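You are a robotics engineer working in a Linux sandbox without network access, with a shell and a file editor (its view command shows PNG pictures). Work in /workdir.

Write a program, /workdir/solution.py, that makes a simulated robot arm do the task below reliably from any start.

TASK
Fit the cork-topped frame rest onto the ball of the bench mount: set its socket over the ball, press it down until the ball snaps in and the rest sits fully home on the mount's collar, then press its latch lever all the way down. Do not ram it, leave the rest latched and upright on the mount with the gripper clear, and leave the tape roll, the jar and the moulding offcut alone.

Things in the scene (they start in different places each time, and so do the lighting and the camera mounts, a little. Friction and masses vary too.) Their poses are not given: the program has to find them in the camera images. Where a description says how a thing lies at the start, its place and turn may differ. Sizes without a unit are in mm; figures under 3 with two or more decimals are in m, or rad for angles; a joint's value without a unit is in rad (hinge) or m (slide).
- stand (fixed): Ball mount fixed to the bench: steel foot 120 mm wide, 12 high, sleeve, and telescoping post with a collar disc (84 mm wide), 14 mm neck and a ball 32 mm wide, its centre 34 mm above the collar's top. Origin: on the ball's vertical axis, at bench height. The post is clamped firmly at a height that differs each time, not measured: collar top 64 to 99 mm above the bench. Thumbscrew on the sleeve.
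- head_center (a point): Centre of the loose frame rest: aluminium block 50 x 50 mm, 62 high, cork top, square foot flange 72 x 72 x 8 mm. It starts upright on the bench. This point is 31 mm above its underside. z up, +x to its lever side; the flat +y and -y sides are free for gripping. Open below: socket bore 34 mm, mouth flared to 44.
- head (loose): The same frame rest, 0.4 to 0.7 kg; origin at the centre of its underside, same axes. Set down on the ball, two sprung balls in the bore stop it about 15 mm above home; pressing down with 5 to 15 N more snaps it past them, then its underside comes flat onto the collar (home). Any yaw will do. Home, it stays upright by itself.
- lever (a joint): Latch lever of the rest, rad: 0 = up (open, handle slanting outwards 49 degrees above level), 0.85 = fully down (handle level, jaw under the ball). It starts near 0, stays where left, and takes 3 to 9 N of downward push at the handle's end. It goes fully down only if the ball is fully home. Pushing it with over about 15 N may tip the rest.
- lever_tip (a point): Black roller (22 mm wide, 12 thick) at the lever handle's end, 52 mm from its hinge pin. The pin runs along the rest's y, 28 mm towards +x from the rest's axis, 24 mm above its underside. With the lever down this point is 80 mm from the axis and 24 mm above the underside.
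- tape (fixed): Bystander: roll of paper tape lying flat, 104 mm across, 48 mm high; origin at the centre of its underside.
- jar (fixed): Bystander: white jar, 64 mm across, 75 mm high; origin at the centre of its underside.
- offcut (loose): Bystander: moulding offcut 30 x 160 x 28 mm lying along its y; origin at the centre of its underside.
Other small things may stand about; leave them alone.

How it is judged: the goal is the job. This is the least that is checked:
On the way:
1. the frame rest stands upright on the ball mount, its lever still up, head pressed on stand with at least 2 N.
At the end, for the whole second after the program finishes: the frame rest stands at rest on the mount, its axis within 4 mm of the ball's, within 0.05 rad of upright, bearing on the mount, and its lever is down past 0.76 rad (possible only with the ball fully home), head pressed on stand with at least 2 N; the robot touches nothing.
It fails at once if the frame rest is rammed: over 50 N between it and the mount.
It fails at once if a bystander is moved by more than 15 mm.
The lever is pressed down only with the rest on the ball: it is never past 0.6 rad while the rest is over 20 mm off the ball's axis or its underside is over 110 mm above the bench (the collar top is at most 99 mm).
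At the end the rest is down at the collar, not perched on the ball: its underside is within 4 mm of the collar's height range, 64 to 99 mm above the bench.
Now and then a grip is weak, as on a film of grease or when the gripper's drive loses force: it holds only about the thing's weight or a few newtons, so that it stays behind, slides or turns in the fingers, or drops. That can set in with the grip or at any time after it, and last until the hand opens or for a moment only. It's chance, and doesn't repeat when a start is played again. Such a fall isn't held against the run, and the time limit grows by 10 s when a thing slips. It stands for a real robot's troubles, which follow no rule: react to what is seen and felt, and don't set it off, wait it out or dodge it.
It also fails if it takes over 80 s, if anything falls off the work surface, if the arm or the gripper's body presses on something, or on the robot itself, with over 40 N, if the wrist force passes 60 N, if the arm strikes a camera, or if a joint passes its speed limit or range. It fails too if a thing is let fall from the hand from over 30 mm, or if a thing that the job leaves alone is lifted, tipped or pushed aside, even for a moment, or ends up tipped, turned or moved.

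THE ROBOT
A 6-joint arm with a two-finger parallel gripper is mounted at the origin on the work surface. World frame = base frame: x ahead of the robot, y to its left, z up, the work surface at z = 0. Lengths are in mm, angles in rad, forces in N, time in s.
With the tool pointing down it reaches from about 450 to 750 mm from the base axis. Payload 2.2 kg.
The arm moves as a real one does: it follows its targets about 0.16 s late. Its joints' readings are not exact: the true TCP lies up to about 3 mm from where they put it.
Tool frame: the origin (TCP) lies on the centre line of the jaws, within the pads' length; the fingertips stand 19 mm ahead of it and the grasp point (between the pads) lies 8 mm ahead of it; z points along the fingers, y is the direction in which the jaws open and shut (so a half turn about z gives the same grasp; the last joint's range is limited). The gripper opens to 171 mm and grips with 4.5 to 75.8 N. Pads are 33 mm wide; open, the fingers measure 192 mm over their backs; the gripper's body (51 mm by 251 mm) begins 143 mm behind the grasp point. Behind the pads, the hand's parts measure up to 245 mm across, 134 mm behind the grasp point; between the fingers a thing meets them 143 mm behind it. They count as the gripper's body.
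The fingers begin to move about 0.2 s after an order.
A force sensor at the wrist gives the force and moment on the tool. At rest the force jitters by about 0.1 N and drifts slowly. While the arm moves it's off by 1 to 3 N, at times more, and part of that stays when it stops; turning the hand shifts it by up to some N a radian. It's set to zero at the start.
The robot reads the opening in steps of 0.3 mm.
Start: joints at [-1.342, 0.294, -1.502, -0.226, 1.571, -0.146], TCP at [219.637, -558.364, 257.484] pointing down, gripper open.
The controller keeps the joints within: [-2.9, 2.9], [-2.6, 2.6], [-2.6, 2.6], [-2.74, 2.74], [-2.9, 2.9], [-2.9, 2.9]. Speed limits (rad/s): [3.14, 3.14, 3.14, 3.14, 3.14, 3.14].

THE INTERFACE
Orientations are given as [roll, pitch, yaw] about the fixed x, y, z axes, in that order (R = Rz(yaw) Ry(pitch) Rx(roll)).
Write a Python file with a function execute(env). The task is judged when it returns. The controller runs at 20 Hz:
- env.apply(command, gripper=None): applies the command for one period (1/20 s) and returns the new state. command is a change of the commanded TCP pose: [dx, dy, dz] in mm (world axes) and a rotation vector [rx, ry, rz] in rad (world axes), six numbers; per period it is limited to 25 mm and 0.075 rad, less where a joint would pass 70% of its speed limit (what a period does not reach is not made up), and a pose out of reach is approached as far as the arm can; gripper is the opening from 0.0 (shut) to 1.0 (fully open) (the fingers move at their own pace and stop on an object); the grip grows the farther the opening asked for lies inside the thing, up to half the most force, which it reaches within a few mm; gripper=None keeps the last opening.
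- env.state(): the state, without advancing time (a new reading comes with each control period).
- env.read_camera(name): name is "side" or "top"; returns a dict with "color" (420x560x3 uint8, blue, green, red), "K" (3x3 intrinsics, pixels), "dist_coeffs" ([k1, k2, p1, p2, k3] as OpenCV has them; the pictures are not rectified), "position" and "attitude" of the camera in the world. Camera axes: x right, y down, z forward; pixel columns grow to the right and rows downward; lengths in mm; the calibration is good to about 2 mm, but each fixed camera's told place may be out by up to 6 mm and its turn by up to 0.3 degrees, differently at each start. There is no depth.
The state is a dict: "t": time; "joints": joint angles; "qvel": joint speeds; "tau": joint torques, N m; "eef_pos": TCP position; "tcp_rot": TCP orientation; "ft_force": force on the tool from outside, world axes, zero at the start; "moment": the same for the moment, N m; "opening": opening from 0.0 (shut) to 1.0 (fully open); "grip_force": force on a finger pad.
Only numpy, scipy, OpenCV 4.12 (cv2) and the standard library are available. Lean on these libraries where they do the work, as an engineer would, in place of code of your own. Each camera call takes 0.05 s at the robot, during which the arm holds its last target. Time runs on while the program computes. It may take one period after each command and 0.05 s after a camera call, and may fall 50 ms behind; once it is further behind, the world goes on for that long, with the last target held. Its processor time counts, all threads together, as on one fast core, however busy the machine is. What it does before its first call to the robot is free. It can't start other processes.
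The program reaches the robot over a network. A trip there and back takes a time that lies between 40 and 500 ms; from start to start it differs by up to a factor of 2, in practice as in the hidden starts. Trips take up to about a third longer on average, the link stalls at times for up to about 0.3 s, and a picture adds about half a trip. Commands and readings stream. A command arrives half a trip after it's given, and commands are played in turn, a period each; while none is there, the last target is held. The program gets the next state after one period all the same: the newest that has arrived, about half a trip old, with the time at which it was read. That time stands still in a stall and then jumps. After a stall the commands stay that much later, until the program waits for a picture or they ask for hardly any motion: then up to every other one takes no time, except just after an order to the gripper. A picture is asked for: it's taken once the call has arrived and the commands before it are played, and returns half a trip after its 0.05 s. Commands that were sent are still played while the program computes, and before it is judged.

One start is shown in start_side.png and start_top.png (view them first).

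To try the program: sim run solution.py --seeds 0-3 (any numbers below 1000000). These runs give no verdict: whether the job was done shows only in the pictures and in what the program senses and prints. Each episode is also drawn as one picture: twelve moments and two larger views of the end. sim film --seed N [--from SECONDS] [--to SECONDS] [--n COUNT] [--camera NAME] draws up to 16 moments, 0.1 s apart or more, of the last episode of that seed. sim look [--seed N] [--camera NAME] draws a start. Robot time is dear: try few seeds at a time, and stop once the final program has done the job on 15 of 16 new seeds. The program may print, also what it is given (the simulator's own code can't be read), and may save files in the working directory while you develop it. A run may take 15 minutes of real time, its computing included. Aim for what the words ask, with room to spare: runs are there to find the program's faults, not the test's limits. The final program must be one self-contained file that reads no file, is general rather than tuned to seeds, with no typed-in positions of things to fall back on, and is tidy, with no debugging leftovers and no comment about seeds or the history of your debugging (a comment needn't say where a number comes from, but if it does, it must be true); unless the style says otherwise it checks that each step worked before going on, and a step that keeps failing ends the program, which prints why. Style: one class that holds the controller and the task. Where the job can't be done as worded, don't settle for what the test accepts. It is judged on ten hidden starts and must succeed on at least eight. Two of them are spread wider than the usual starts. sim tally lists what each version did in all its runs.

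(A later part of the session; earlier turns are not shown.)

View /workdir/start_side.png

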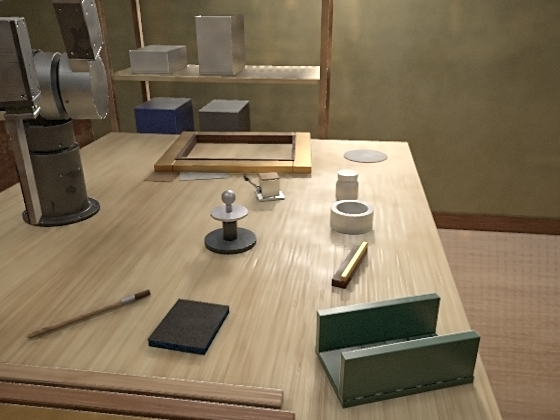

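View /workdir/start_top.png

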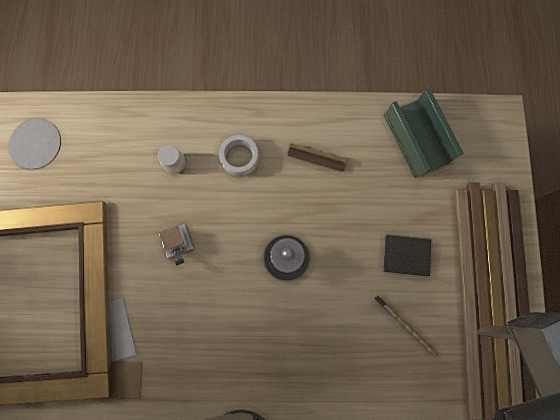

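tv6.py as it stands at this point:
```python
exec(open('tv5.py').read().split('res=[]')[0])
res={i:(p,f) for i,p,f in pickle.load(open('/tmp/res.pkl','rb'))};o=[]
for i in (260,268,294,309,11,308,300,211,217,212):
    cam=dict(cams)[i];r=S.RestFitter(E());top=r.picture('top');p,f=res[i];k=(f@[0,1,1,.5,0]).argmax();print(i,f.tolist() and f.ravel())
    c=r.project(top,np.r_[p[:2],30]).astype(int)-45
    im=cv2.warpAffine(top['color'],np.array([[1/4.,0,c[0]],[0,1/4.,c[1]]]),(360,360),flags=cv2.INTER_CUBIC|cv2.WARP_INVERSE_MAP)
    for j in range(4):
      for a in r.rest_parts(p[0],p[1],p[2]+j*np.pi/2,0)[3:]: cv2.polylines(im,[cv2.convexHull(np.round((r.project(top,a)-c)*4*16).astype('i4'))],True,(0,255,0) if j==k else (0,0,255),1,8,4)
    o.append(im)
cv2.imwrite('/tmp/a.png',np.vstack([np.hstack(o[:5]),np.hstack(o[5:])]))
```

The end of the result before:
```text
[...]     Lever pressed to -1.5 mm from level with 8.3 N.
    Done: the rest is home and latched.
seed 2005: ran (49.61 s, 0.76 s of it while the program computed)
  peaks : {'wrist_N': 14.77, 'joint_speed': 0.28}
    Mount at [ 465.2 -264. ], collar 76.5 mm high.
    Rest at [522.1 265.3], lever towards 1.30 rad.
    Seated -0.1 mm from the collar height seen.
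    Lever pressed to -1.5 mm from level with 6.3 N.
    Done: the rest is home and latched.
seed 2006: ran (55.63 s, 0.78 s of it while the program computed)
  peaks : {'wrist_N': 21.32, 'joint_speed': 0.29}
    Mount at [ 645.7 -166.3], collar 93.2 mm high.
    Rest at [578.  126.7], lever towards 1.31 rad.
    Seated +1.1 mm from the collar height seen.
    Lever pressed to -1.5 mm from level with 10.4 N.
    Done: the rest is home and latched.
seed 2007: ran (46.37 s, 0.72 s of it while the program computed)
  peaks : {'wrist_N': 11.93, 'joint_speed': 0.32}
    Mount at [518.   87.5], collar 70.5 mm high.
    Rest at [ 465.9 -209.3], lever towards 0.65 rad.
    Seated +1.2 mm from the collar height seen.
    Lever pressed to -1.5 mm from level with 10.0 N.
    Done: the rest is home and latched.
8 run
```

```bash
cd /workdir; sim run solution.py --seeds 2008-2015 | sed 's/(forces smoothed.*limit)//' | grep -v 'printed\|drawn'; ls pics | grep _20[01]; sim tally
```

```text
seed 2008: ran (49.68 s, 0.72 s of it while the program computed)
  peaks : {'wrist_N': 14.34, 'joint_speed': 0.27}
    Mount at [629.3 189. ], collar 84.5 mm high.
    Rest at [ 540. -274.], lever towards 1.08 rad.
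    Seated +0.5 mm from the collar height seen.
    Lever pressed to -1.5 mm from level with 8.7 N.
    Done: the rest is home and latched.
seed 2009: ran (48.24 s, 0.7 s of it while the program computed)
  peaks : {'wrist_N': 14.21, 'joint_speed': 0.27}
    Mount at [ 629.  -210.2], collar 67.8 mm high.
    Rest at [523.6 230.1], lever towards -1.21 rad.
    Seated -0.2 mm from the collar height seen.
    Lever pressed to -1.6 mm from level with 9.2 N.
    Done: the rest is home and latched.
seed 2010: ran (49.26 s, 0.68 s of it while the program computed)
  peaks : {'wrist_N': 13.19, 'joint_speed': 0.35}
    Mount at [ 569.6 -133.3], collar 73.2 mm high.
    Rest at [463.7 140.1], lever towards -2.13 rad.
    Seated +0.8 mm from the collar height seen.
    Lever pressed to -1.5 mm from level with 8.5 N.
    Done: the rest is home and latched.
seed 2011: ran (46.97 s, 0.82 s of it while the program computed)
  peaks : {'wrist_N': 14.16, 'joint_speed': 0.33}
    Mount at [541.1 166.2], collar 79.2 mm high.
    Rest at [ 483.9 -166.2], lever towards 2.77 rad.
    Seated +1.1 mm from the collar height seen.
    Lever pressed to -1.6 mm from level with 5.1 N.
    Done: the rest is home and latched.
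seed 2012: ran (48.22 s, 0.76 s of it while the program computed)
  peaks : {'wrist_N': 18.84, 'joint_speed': 0.52}
    Mount at [ 397.8 -158.9], collar 87.2 mm high.
    Rest at [561.7 282.3], lever towards -2.99 rad.
    Seated -0.2 mm from the collar height seen.
    Lever pressed to -1.6 mm from level with 9.6 N.
    Done: the rest is home and latched.
seed 2013: ran (46.08 s, 0.8 s of it while the program computed)
  peaks : {'wrist_N': 14.14, 'joint_speed': 0.25}
    Mount at [488.8 260.7], collar 79.8 mm high.
    Rest at [ 595.9 -199. ], lever towards -0.71 rad.
    Seated -1.3 mm from the collar height seen.
    Lever pressed to -1.6 mm from level with 8.1 N.
    Done: the rest is home and latched.
seed 2014: ran (47.27 s, 0.89 s of it while the program computed)
  peaks : {'wrist_N': 14.21, 'joint_speed': 0.28}
    Mount at [ 614.5 -114.9], collar 95.2 mm high.
    Rest at [566.3 215. ], lever towards -0.31 rad.
    Seated +0.5 mm from the collar height seen.
    Lever pressed to -1.5 mm from level with 7.8 N.
    Done: the rest is home and latched.
seed 2015: ran (44.97 s, 0.8 s of it while the program computed)
  peaks : {'wrist_N': 15.38, 'joint_speed': 0.39}
    Mount at [522.2 231.1], collar 96.5 mm high.
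    Rest at [ 433.8 -174.9], lever towards 1.81 rad.
    Seated +0.8 mm from the collar height seen.
    Lever pressed to -1.6 mm from level with 7.7 N.
    Done: the rest is home and latched.
8 run
film_61_2000.png
film_61_2001.png
film_61_2002.png
film_61_2003.png
film_61_2004.png
film_61_2005.png
film_61_2006.png
film_61_2007.png
film_69_2008.png
film_69_2009.png
film_69_2010.png
film_69_2011.png
film_69_2012.png
film_69_2013.png
film_69_2014.png
film_69_2015.png
versions 1-4: 19 runs
version 5, dev.py: 3 runs, on seeds 5,12,14; peak wrist force 24 N, highest fall 0 mm, largest shift of a thing to be left alone 0 mm
version 6, dev.py: 6 runs, on seeds 0-1,3,5,11,14; peak wrist force 24 N, highest fall 0 mm, largest shift of a thing to be left alone 0 mm
version 7, dev.py: 6 runs, on seeds 4,7,10-11,13-14; peak wrist force 15 N, highest fall 0 mm, largest shift of a thing to be left alone 0 mm
version 8, dev.py: 2 runs, on seeds 4,10; peak wrist force 15 N, highest fall 132 mm, largest shift of a thing to be left alone 0 mm
version 9, dev.py: 2 runs, on seeds 1,7; peak wrist force 22 N, highest fall 32 mm, largest shift of a thing to be left alone 0 mm
version 10, dev.py: 1 runs, on seeds 13; peak wrist force 14 N, highest fall 29 mm, largest shift of a thing to be left alone 0 mm
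version 11, dev.py: 1 runs, on seeds 2; peak wrist force 21 N, highest fall 0 mm, largest shift of a thing to be left alone 0 mm
version 12, dev.py: 2 runs, on seeds 6,15; peak wrist force 16 N, highest fall 0 mm, largest shift of a thing to be left alone 0 mm
version 13, dev.py: 2 runs, on seeds 13,15; peak wrist force 14 N, highest fall 140 mm, largest shift of a thing to be left alone 0 mm
version 14, dev.py: 1 runs, on seeds 6; peak wrist force 30 N, highest fall 0 mm, largest shift of a thing to be left alone 0 mm
version 15, solution.py: 8 runs, on seeds 1000-1007; peak wrist force 25 N, highest fall 39 mm, largest shift of a thing to be left alone 0 mm
version 16, solution.py as it stands: 16 runs, on seeds 2000-2015; peak wrist force 21 N, highest fall 0 mm, largest shift of a thing to be left alone 0 mm
```

```bash
cd /workdir; python3 -c "
import cv2,numpy as np,glob,re
M={2000:(578,107),2001:(467,39),2002:(542,52),2003:(642,175),2004:(560,233),2005:(465,-264),2006:(646,-166),2007:(518,87),2008:(629,189),2009:(629,-210),2010:(570,-133),2011:(541,166),2012:(398,-159),2013:(489,261),2014:(614,-115),2015:(522,231)}
import pickle,solution as S
from scipy.spatial.transform import Rotation as R
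c=pickle.load(open('data/p8.pkl','rb'))['side'][0];c['R']=R.from_euler('xyz',c['attitude']).as_matrix();o=[]
for s,m in M.items():
    a=cv2.imread(glob.glob(f'pics/film_*_{s}.png')[0])[675:,600:];u,v=(S.RestFitter.project(c,np.array([*m,105.]))*600/560).astype(int)
    o.append(cv2.resize(a[v-62:v+62,u-62:u+62],(450,450),interpolation=cv2.INTER_CUBIC))
cv2.imwrite('/tmp/a.png',np.vstack([np.hstack(o[i:i+4]) for i in range(0,16,4)]))"; sed -n 1,345p solution.py
```

View /tmp/a.png

```text
"""Fit the frame rest onto the ball mount and latch it.  Units: mm, rad, N, s."""
from collections import deque

import cv2
import numpy as np
from scipy.optimize import minimize
from scipy.spatial.transform import Rotation

# The mount and the rest
FOOT_R, FOOT_H = 60.0, 12.0
COLLAR_R, COLLAR_LOW, COLLAR_HIGH = 42.0, 64.0, 99.0
BALL_R, BALL_RISE = 16.0, 34.0
BLOCK_W, BLOCK_H, FLANGE_W, FLANGE_H = 50.0, 62.0, 72.0, 8.0
PIN_X, PIN_Z, LEVER_LEN, LEVER_DOWN, ROLLER_R = 28.0, 24.0, 52.0, 0.85, 6.0
PERCH = 15.0                # the sprung balls stop the rest this far above home

# The robot
DT = 0.05
MAX_OPENING = 171.0
MAX_TWIST = 2.3             # of the hand's yaw from its bearing; the last joint ends at 2.9
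TIP = 19.0                  # fingertips ahead of the TCP
# Give of the arm in mm/N along (outward, sideways, up): pressing down also swings the tool outward.
COMPLIANCE = np.array([[0.22, 0.0, 0.2], [0.0, 0.2, 0.0], [0.2, 0.0, 0.28]])
UP = np.array([0.0, 0.0, 1.0])

# The job
GRIP_Z = 44.0               # TCP above the rest's underside; the pads are then just above its middle
CLEAR_OPENING, GRIP_OPENING = 84.0, 35.0
FIRM_GRIP = 30.0            # a sound grip reads about 38 N
TRAVEL_Z = 230.0
MOUNT_BERTH = 125.0         # lifted this far from the mount's axis, the lever clears the collar
SEAT_FORCE = 16.0           # enough for most snaps, too little to slide the pads down the block
HARD_SEAT_FORCE = 27.0      # more than the heaviest rest plus the stiffest snap
LATCH_FORCE = 10.5          # more than the stiffest lever, less than what tips the rest

# The pictures
MAP_X, MAP_Y, MAP_STEP = (355.0, 840.0), (-520.0, 520.0), 2.5
ZOOM = 3


class Failure(Exception):
    """The job cannot go on."""


class Setback(Exception):
    """The rest is not in the hand; it has to be found again."""


class RestFitter:
    """Vision, arm control and the steps of the job."""

    def __init__(self, env):
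        self.env = env
        self.state = env.state()
        self.readings = deque([self.state], maxlen=40)
        self.pos = np.array(self.state["eef_pos"], float)                # commanded pose
        self.rot = Rotation.from_euler("xyz", self.state["tcp_rot"])
        self.park = self.pos.copy(), self.state["tcp_rot"][2]
        self.holding = False
        self.least_force = np.inf                                        # lowest upward force met while pressing
        self.stand = None                                                # x, y of the ball's axis
        self.collar = None                                               # height of the collar's top
        self.camera_shift = np.zeros(2)                                  # correction to the top camera

    # ---------------------------------------------------------------- the job

    def run(self):
        top = self.picture("top")
        self.locate_stand(top, self.picture("side"))
        axis, lever_yaw, underside = self.mount_rest(top)
        for _ in range(3):
            if underside is None:
                underside = self.press_cork(axis, lever_yaw)
            if self.press_lever(axis, lever_yaw, underside):
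                print("Done: the rest is home and latched.")
                return
            underside = None
        raise Failure("the lever does not go fully down")

    def mount_rest(self, top):
        """Get the rest onto the ball.

        Returns its axis, its lever's direction and the height of its underside (None if not known to be home).
        """
        lever_yaw = None
        for _ in range(4):
            if lever_yaw is not None and self.cork_on_mount(top):
                print("The rest has dropped onto the ball.")
                yaws = lever_yaw + np.linspace(-0.6, 0.6, 7)
                pose = self.fit_rest(top, self.stand - self.camera_shift, self.collar + PERCH / 2, yaws)[1]
                return self.stand, pose[2], None
            pose = self.find_rest_on_bench(top)
            yaw, turn = self.plan_yaws(pose)
            lever_yaw = pose[2] + turn
            try:
                self.pick(*pose[:2], yaw)
                self.carry(yaw + turn)
                axis, underside = self.seat()
                return axis, lever_yaw, underside
            except Setback as setback:
                print(f"Looking again: {setback}.")
                self.release()
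                self.rise(TRAVEL_Z)
                self.move(*self.park)
                top = self.picture("top")
        raise Failure("the rest keeps getting out of the hand")

    def plan_yaws(self, pose):
        """The hand's yaw for the grip and its turn on the way: the least that keeps lever and wrist within reach."""
        def cost(plan):
            yaw, turn = plan
            roller = self.stand + (PIN_X + LEVER_LEN) * self.heading(pose[2] + turn)[:2]
            out_of_reach = max(abs(np.linalg.norm(roller) - 595) - 135, 0)
            twist = max(abs(yaw - self.bearing(pose)), abs(yaw + turn - self.bearing(self.stand)))
            return out_of_reach + 1000 * max(twist - MAX_TWIST, 0) + abs(turn) + 0.1 * twist

        return min(((pose[2] + k * np.pi, turn) for k in range(-2, 3) for turn in np.linspace(-2, 2, 41)), key=cost)

    def pick(self, x, y, yaw):
        self.move((x, y, TRAVEL_Z), yaw, opening=CLEAR_OPENING)
        self.settle()
        self.anchor()
        zero = self.force()
        self.move((x, y, GRIP_Z + BLOCK_H), yaw)
        self.move((x, y, GRIP_Z), yaw, speed=70, zero=zero)
        self.settle()
        for _ in range(3):
            closed = self.set_opening(GRIP_OPENING, lambda width: width < BLOCK_W + 3)
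            self.hold(0.3)
            if not closed or self.width() < BLOCK_W - 3:
                raise Setback("the fingers did not close on the block")
            if self.state["grip_force"] > FIRM_GRIP:
                self.holding = True
                return
            print("The grip is weak; gripping again.")
            self.release()
        raise Setback("the grip stays weak")

    def carry(self, yaw):
        """Bring the rest over the ball."""
        away = self.pos[:2] - self.stand
        distance = np.linalg.norm(away)
        if distance < MOUNT_BERTH:
            self.rise(GRIP_Z + 8)
            self.move((*(self.stand + away * MOUNT_BERTH / distance), self.pos[2]), self.yaw())
        # High enough to clear the ball even if the rest has slid down to the fingertips.
        height = self.collar + BALL_RISE + BALL_R + BLOCK_H + TIP
        self.rise(height)
        self.move((*self.stand, height), yaw)
        self.settle()

    def seat(self):
        """Lower the socket over the ball, press it home and let go."""
        home = self.collar + GRIP_Z
        ball_top = BALL_RISE + BALL_R

        def speed(z):
            return np.interp(z - home, (4, 6, PERCH + 5, PERCH + 12, ball_top + 2, ball_top + 8), (1.8, 3.5, 3.5, 8, 8, 15))

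        for _ in range(3):
            zero, zero_moment = self.force(), self.state["moment"]
            self.least_force = np.inf
            self.press(zero, SEAT_FORCE, speed, floor=home - 10)
            if 9 < self.height() - home < 30:
                self.press(zero, HARD_SEAT_FORCE, speed, floor=home + 5)
                self.press(zero, SEAT_FORCE, speed, floor=home - 10)
            gap = self.height() - home
            # Past the ball's equator the sprung balls pull the rest down; it may hang low in the fingers.
            if gap < 12 or self.least_force < -1.6:
                break
            if gap < 30:
                raise Failure(f"the rest jams {gap:.0f} mm above the collar")
            # The underside stands on the ball, and the moment tells on which side.
            towards = np.cross(UP, self.state["moment"] - zero_moment)
            self.rise(self.height() + BALL_R + 2)
            self.move(self.pos + 9 * towards / np.linalg.norm(towards), self.yaw())
            self.settle()
        else:
            raise Failure("the socket does not find the ball")
        seated = np.array(self.state["eef_pos"])
        self.move(seated - UP, self.yaw())
        self.release()
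        print(f"Seated {gap:+.1f} mm from the collar height seen.")
        return seated[:2], seated[2] - GRIP_Z if abs(gap) < 4.5 else None

    def press_cork(self, axis, lever_yaw):
        """Press the rest home with the shut fingers; returns the height of its underside."""
        home = self.collar + BLOCK_H + TIP
        self.shut_fingers_over((*axis, home + PERCH + 10), lever_yaw)
        if not self.press(self.force(), SEAT_FORCE + 2, lambda z: np.interp(z - home, (4, 10), (1.8, 7)), floor=home - 10):
            raise Failure("the rest is not on the mount")
        gap = self.height() - home
        if gap > 8:
            self.rise(self.height() + 30)
            raise Failure(f"the rest stays {gap:.0f} mm above the collar")
        return self.collar + gap

    def press_lever(self, axis, lever_yaw, underside):
        """Follow the roller down its arc with the shut fingers; True if it ends level."""
        bottom = underside + PIN_Z + ROLLER_R + TIP
        travel = LEVER_LEN * np.sin(LEVER_DOWN)

        def arc(z):
            # The roller also rolls under the fingertips as the lever turns.
            slope = np.arcsin(np.clip(z - bottom, 0, travel) / LEVER_LEN)
            return (PIN_X + LEVER_LEN * np.cos(slope) + ROLLER_R * (LEVER_DOWN / 2 - slope)) * self.heading(lever_yaw)

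        def speed(z):
            return np.interp(z - bottom, (3, 9), (2.5, 8))

        start = bottom + travel + 9
        self.shut_fingers_over(np.r_[axis, start] + arc(start), lever_yaw)
        zero = self.force()

        def push_to(level):
            self.press(zero, LATCH_FORCE, speed, floor=bottom + level, firm=LATCH_FORCE - 2, path=arc)
            return self.height() - bottom, self.force()[2] - zero[2]

        # The end stop shows as a rise over the force that merely turns the lever.
        end_force = np.clip(push_to(6)[1] + 2.5, 4.5, LATCH_FORCE - 0.5)
        for level in np.arange(-1.5, -8, -1):
            gap, force = push_to(level)
            if force > end_force:
                break
        print(f"Lever pressed to {gap:+.1f} mm from level with {force:.1f} N.")
        self.rise(underside + BLOCK_H + TIP + 45)
        self.settle()
        return force > end_force and gap < 3.5

    def shut_fingers_over(self, point, lever_yaw):
        safe = max(point[2], self.collar + BLOCK_H + TIP + 12)
        twist = self.wrap(self.yaw() - self.bearing(self.pos))
        twists = [self.wrap(lever_yaw + flip - self.bearing(point)) for flip in (0, np.pi)]
        twist = min(twists, key=lambda t: abs(t - twist) + 10 * (abs(t) > MAX_TWIST + 0.25))
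        self.rise(safe)
        self.move((point[0], point[1], max(safe, self.pos[2])), self.bearing(point) + twist)
        if not self.set_opening(0, lambda width: width < 3):
            raise Failure("the fingers do not shut")
        self.move(point, self.yaw())
        self.settle()

    def release(self):
        self.holding = False
        if not self.set_opening(CLEAR_OPENING, lambda width: width > CLEAR_OPENING - 8):
            raise Failure("the fingers do not open")

    @staticmethod
    def heading(yaw):
        return np.array([np.cos(yaw), np.sin(yaw), 0.0])

    @staticmethod
    def wrap(angle):
        return (angle + np.pi) % (2 * np.pi) - np.pi

    @staticmethod
    def bearing(point):
        return np.arctan2(point[1], point[0])

    # ---------------------------------------------------------------- arm control

    def step(self, shift=(0, 0, 0), turn=(0, 0, 0), opening=None):
        """Play one period; True if a new reading came."""
        self.pos = self.pos + shift
        self.rot = Rotation.from_rotvec(turn) * self.rot
        self.state = self.env.apply(np.r_[shift, turn], None if opening is None else opening / MAX_OPENING)
        fresh = self.state["t"] > self.readings[-1]["t"]
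        if fresh:
            self.readings.append(self.state)
        if self.holding and self.width() < BLOCK_W - 6:
            raise Setback("the rest slipped out of the fingers")
        return fresh

    def recent(self, key, seconds):
        return np.array([s[key] for s in self.readings if s["t"] >= self.state["t"] - seconds])

    def force(self, seconds=0.22):
        return self.recent("ft_force", seconds).mean(0)

    def is_still(self, seconds, tolerance):
        track = self.recent("eef_pos", seconds)
        return len(track) > 0.7 * seconds / DT and np.ptp(track, axis=0).max() < tolerance

    def height(self):
        return self.state["eef_pos"][2]

    def width(self):
        return self.state["opening"] * MAX_OPENING

    def yaw(self):
        return self.rot.as_euler("xyz")[2]

    def hold(self, seconds):
        for _ in range(round(seconds / DT)):
            self.step()

    def settle(self):
        self.hold(0.4)
        for _ in range(80):
            if self.is_still(0.3, 0.25) and np.linalg.norm(self.state["eef_pos"] - self.pos) < 15:
                return
            self.step()
        raise Failure("the arm does not come to its target")

    def anchor(self):
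        """Commands are relative: with the arm free and at rest, take its reading for the commanded pose."""
        self.pos = np.array(self.state["eef_pos"], float)
        self.rot = Rotation.from_euler("xyz", self.state["tcp_rot"])

    def set_opening(self, opening, reached):
        self.step(opening=opening)
        for _ in range(60):
            if reached(self.width()):
                return True
            self.step()
        return False

    def move(self, target, yaw, speed=420.0, opening=None, zero=None):
        """Minimum-jerk move round the base, ending pointing down.  Given a zero force, it backs off from a touch."""
        start, end = (np.array([np.hypot(p[0], p[1]), self.bearing(p), p[2]]) for p in (self.pos, target))
        length = np.linalg.norm((end - start) * (1, max(start[0], end[0]), 1))
        # Yaw is counted from the bearing, so that the last joint never goes the long way round.
        present = self.yaw()
        turn = self.wrap(yaw - end[1]) - self.wrap(present - start[1]) + end[1] - start[1]
        tilt = (Rotation.from_euler("xyz", (np.pi, 0, present)) * self.rot.inv()).as_rotvec()
        seconds = max(1.9 * length / speed, np.sqrt(length / 150), 1.9 * abs(turn) / 1.2, 0.25)
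        u = np.linspace(0, 1, int(seconds / DT) + 2)
        level = Rotation.from_rotvec(tilt) * self.rot
        for share in (u ** 3 * (10 - 15 * u + 6 * u ** 2))[1:]:
            radius, bearing, z = start + share * (end - start)
            rot = Rotation.from_rotvec(UP * share * turn) * Rotation.from_rotvec(tilt * (share - 1)) * level
            self.step(radius * self.heading(bearing) + z * UP - self.pos, (rot * self.rot.inv()).as_rotvec(), opening)
            opening = None
            if zero is not None and self.force(0.07)[2] - zero[2] > 8:
                self.step(UP * np.clip(self.height() + 5 - self.pos[2], 0, 20))
                raise Setback("the fingers met something on the way down")

    def rise(self, z):
        if z > self.pos[2]:
            self.move((self.pos[0], self.pos[1], z), self.yaw())

    def press(self, zero, goal, speed, floor, firm=3.0, path=None):
        """Go down at speed(z), yielding sideways, until the tool stands still under the goal force.

        Above the force `firm` it eases towards the goal.  path(z) is a sideways offset to follow on the way.
        Returns False on reaching the floor or timing out.
```

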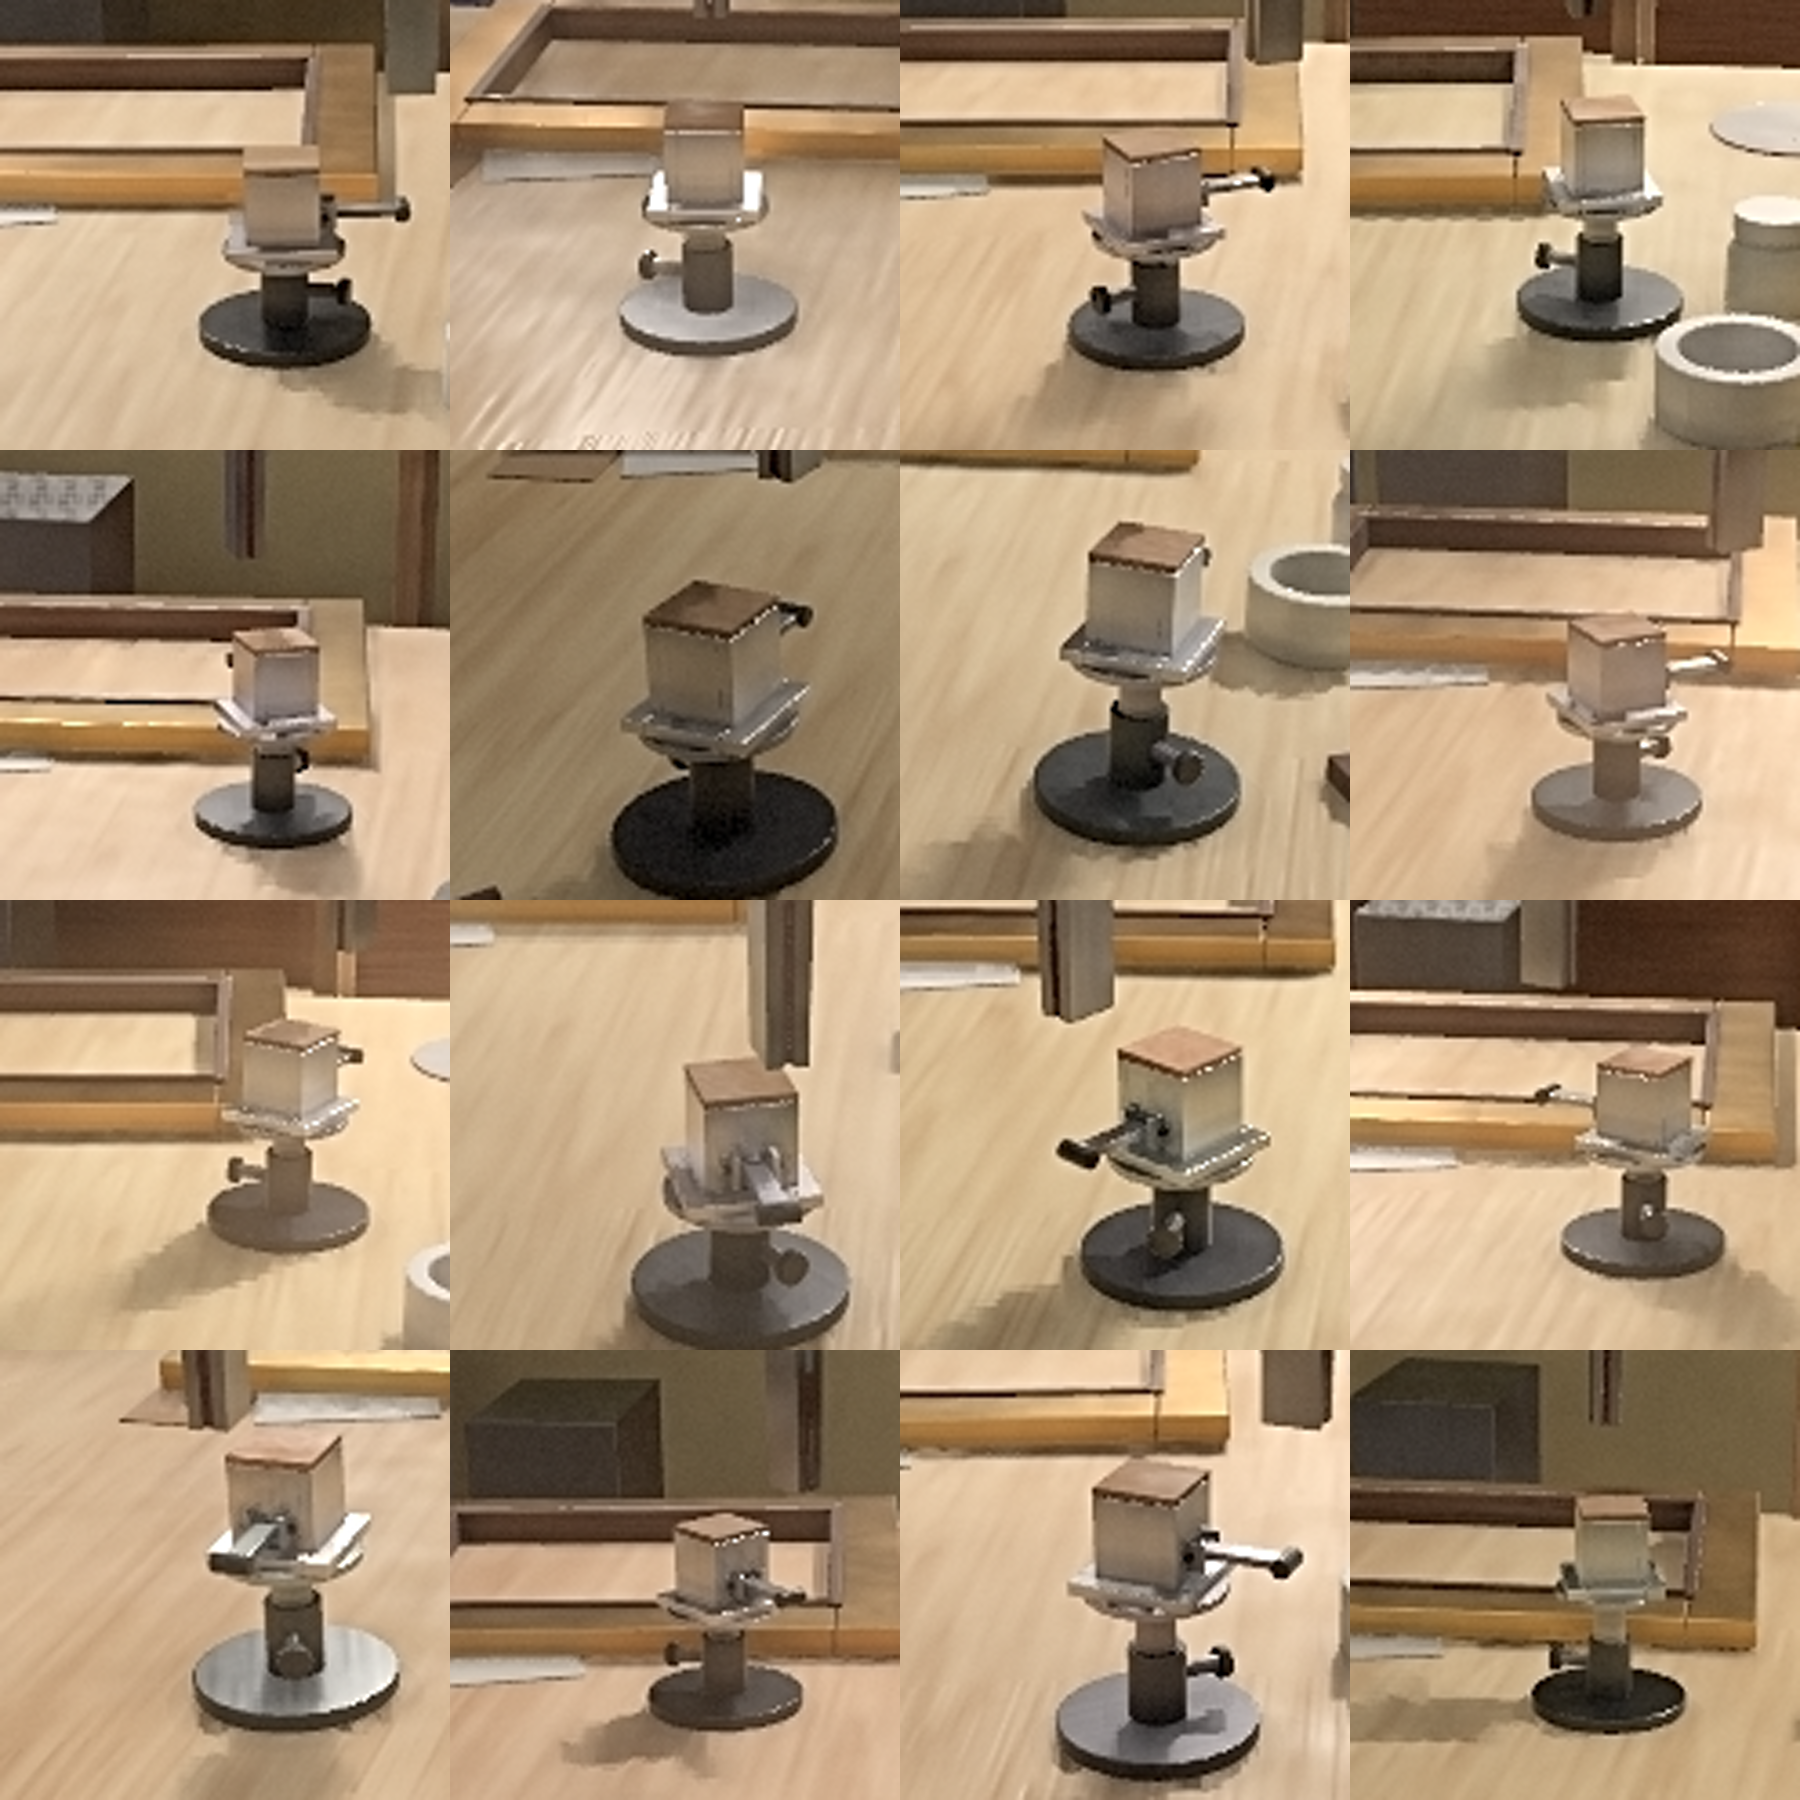

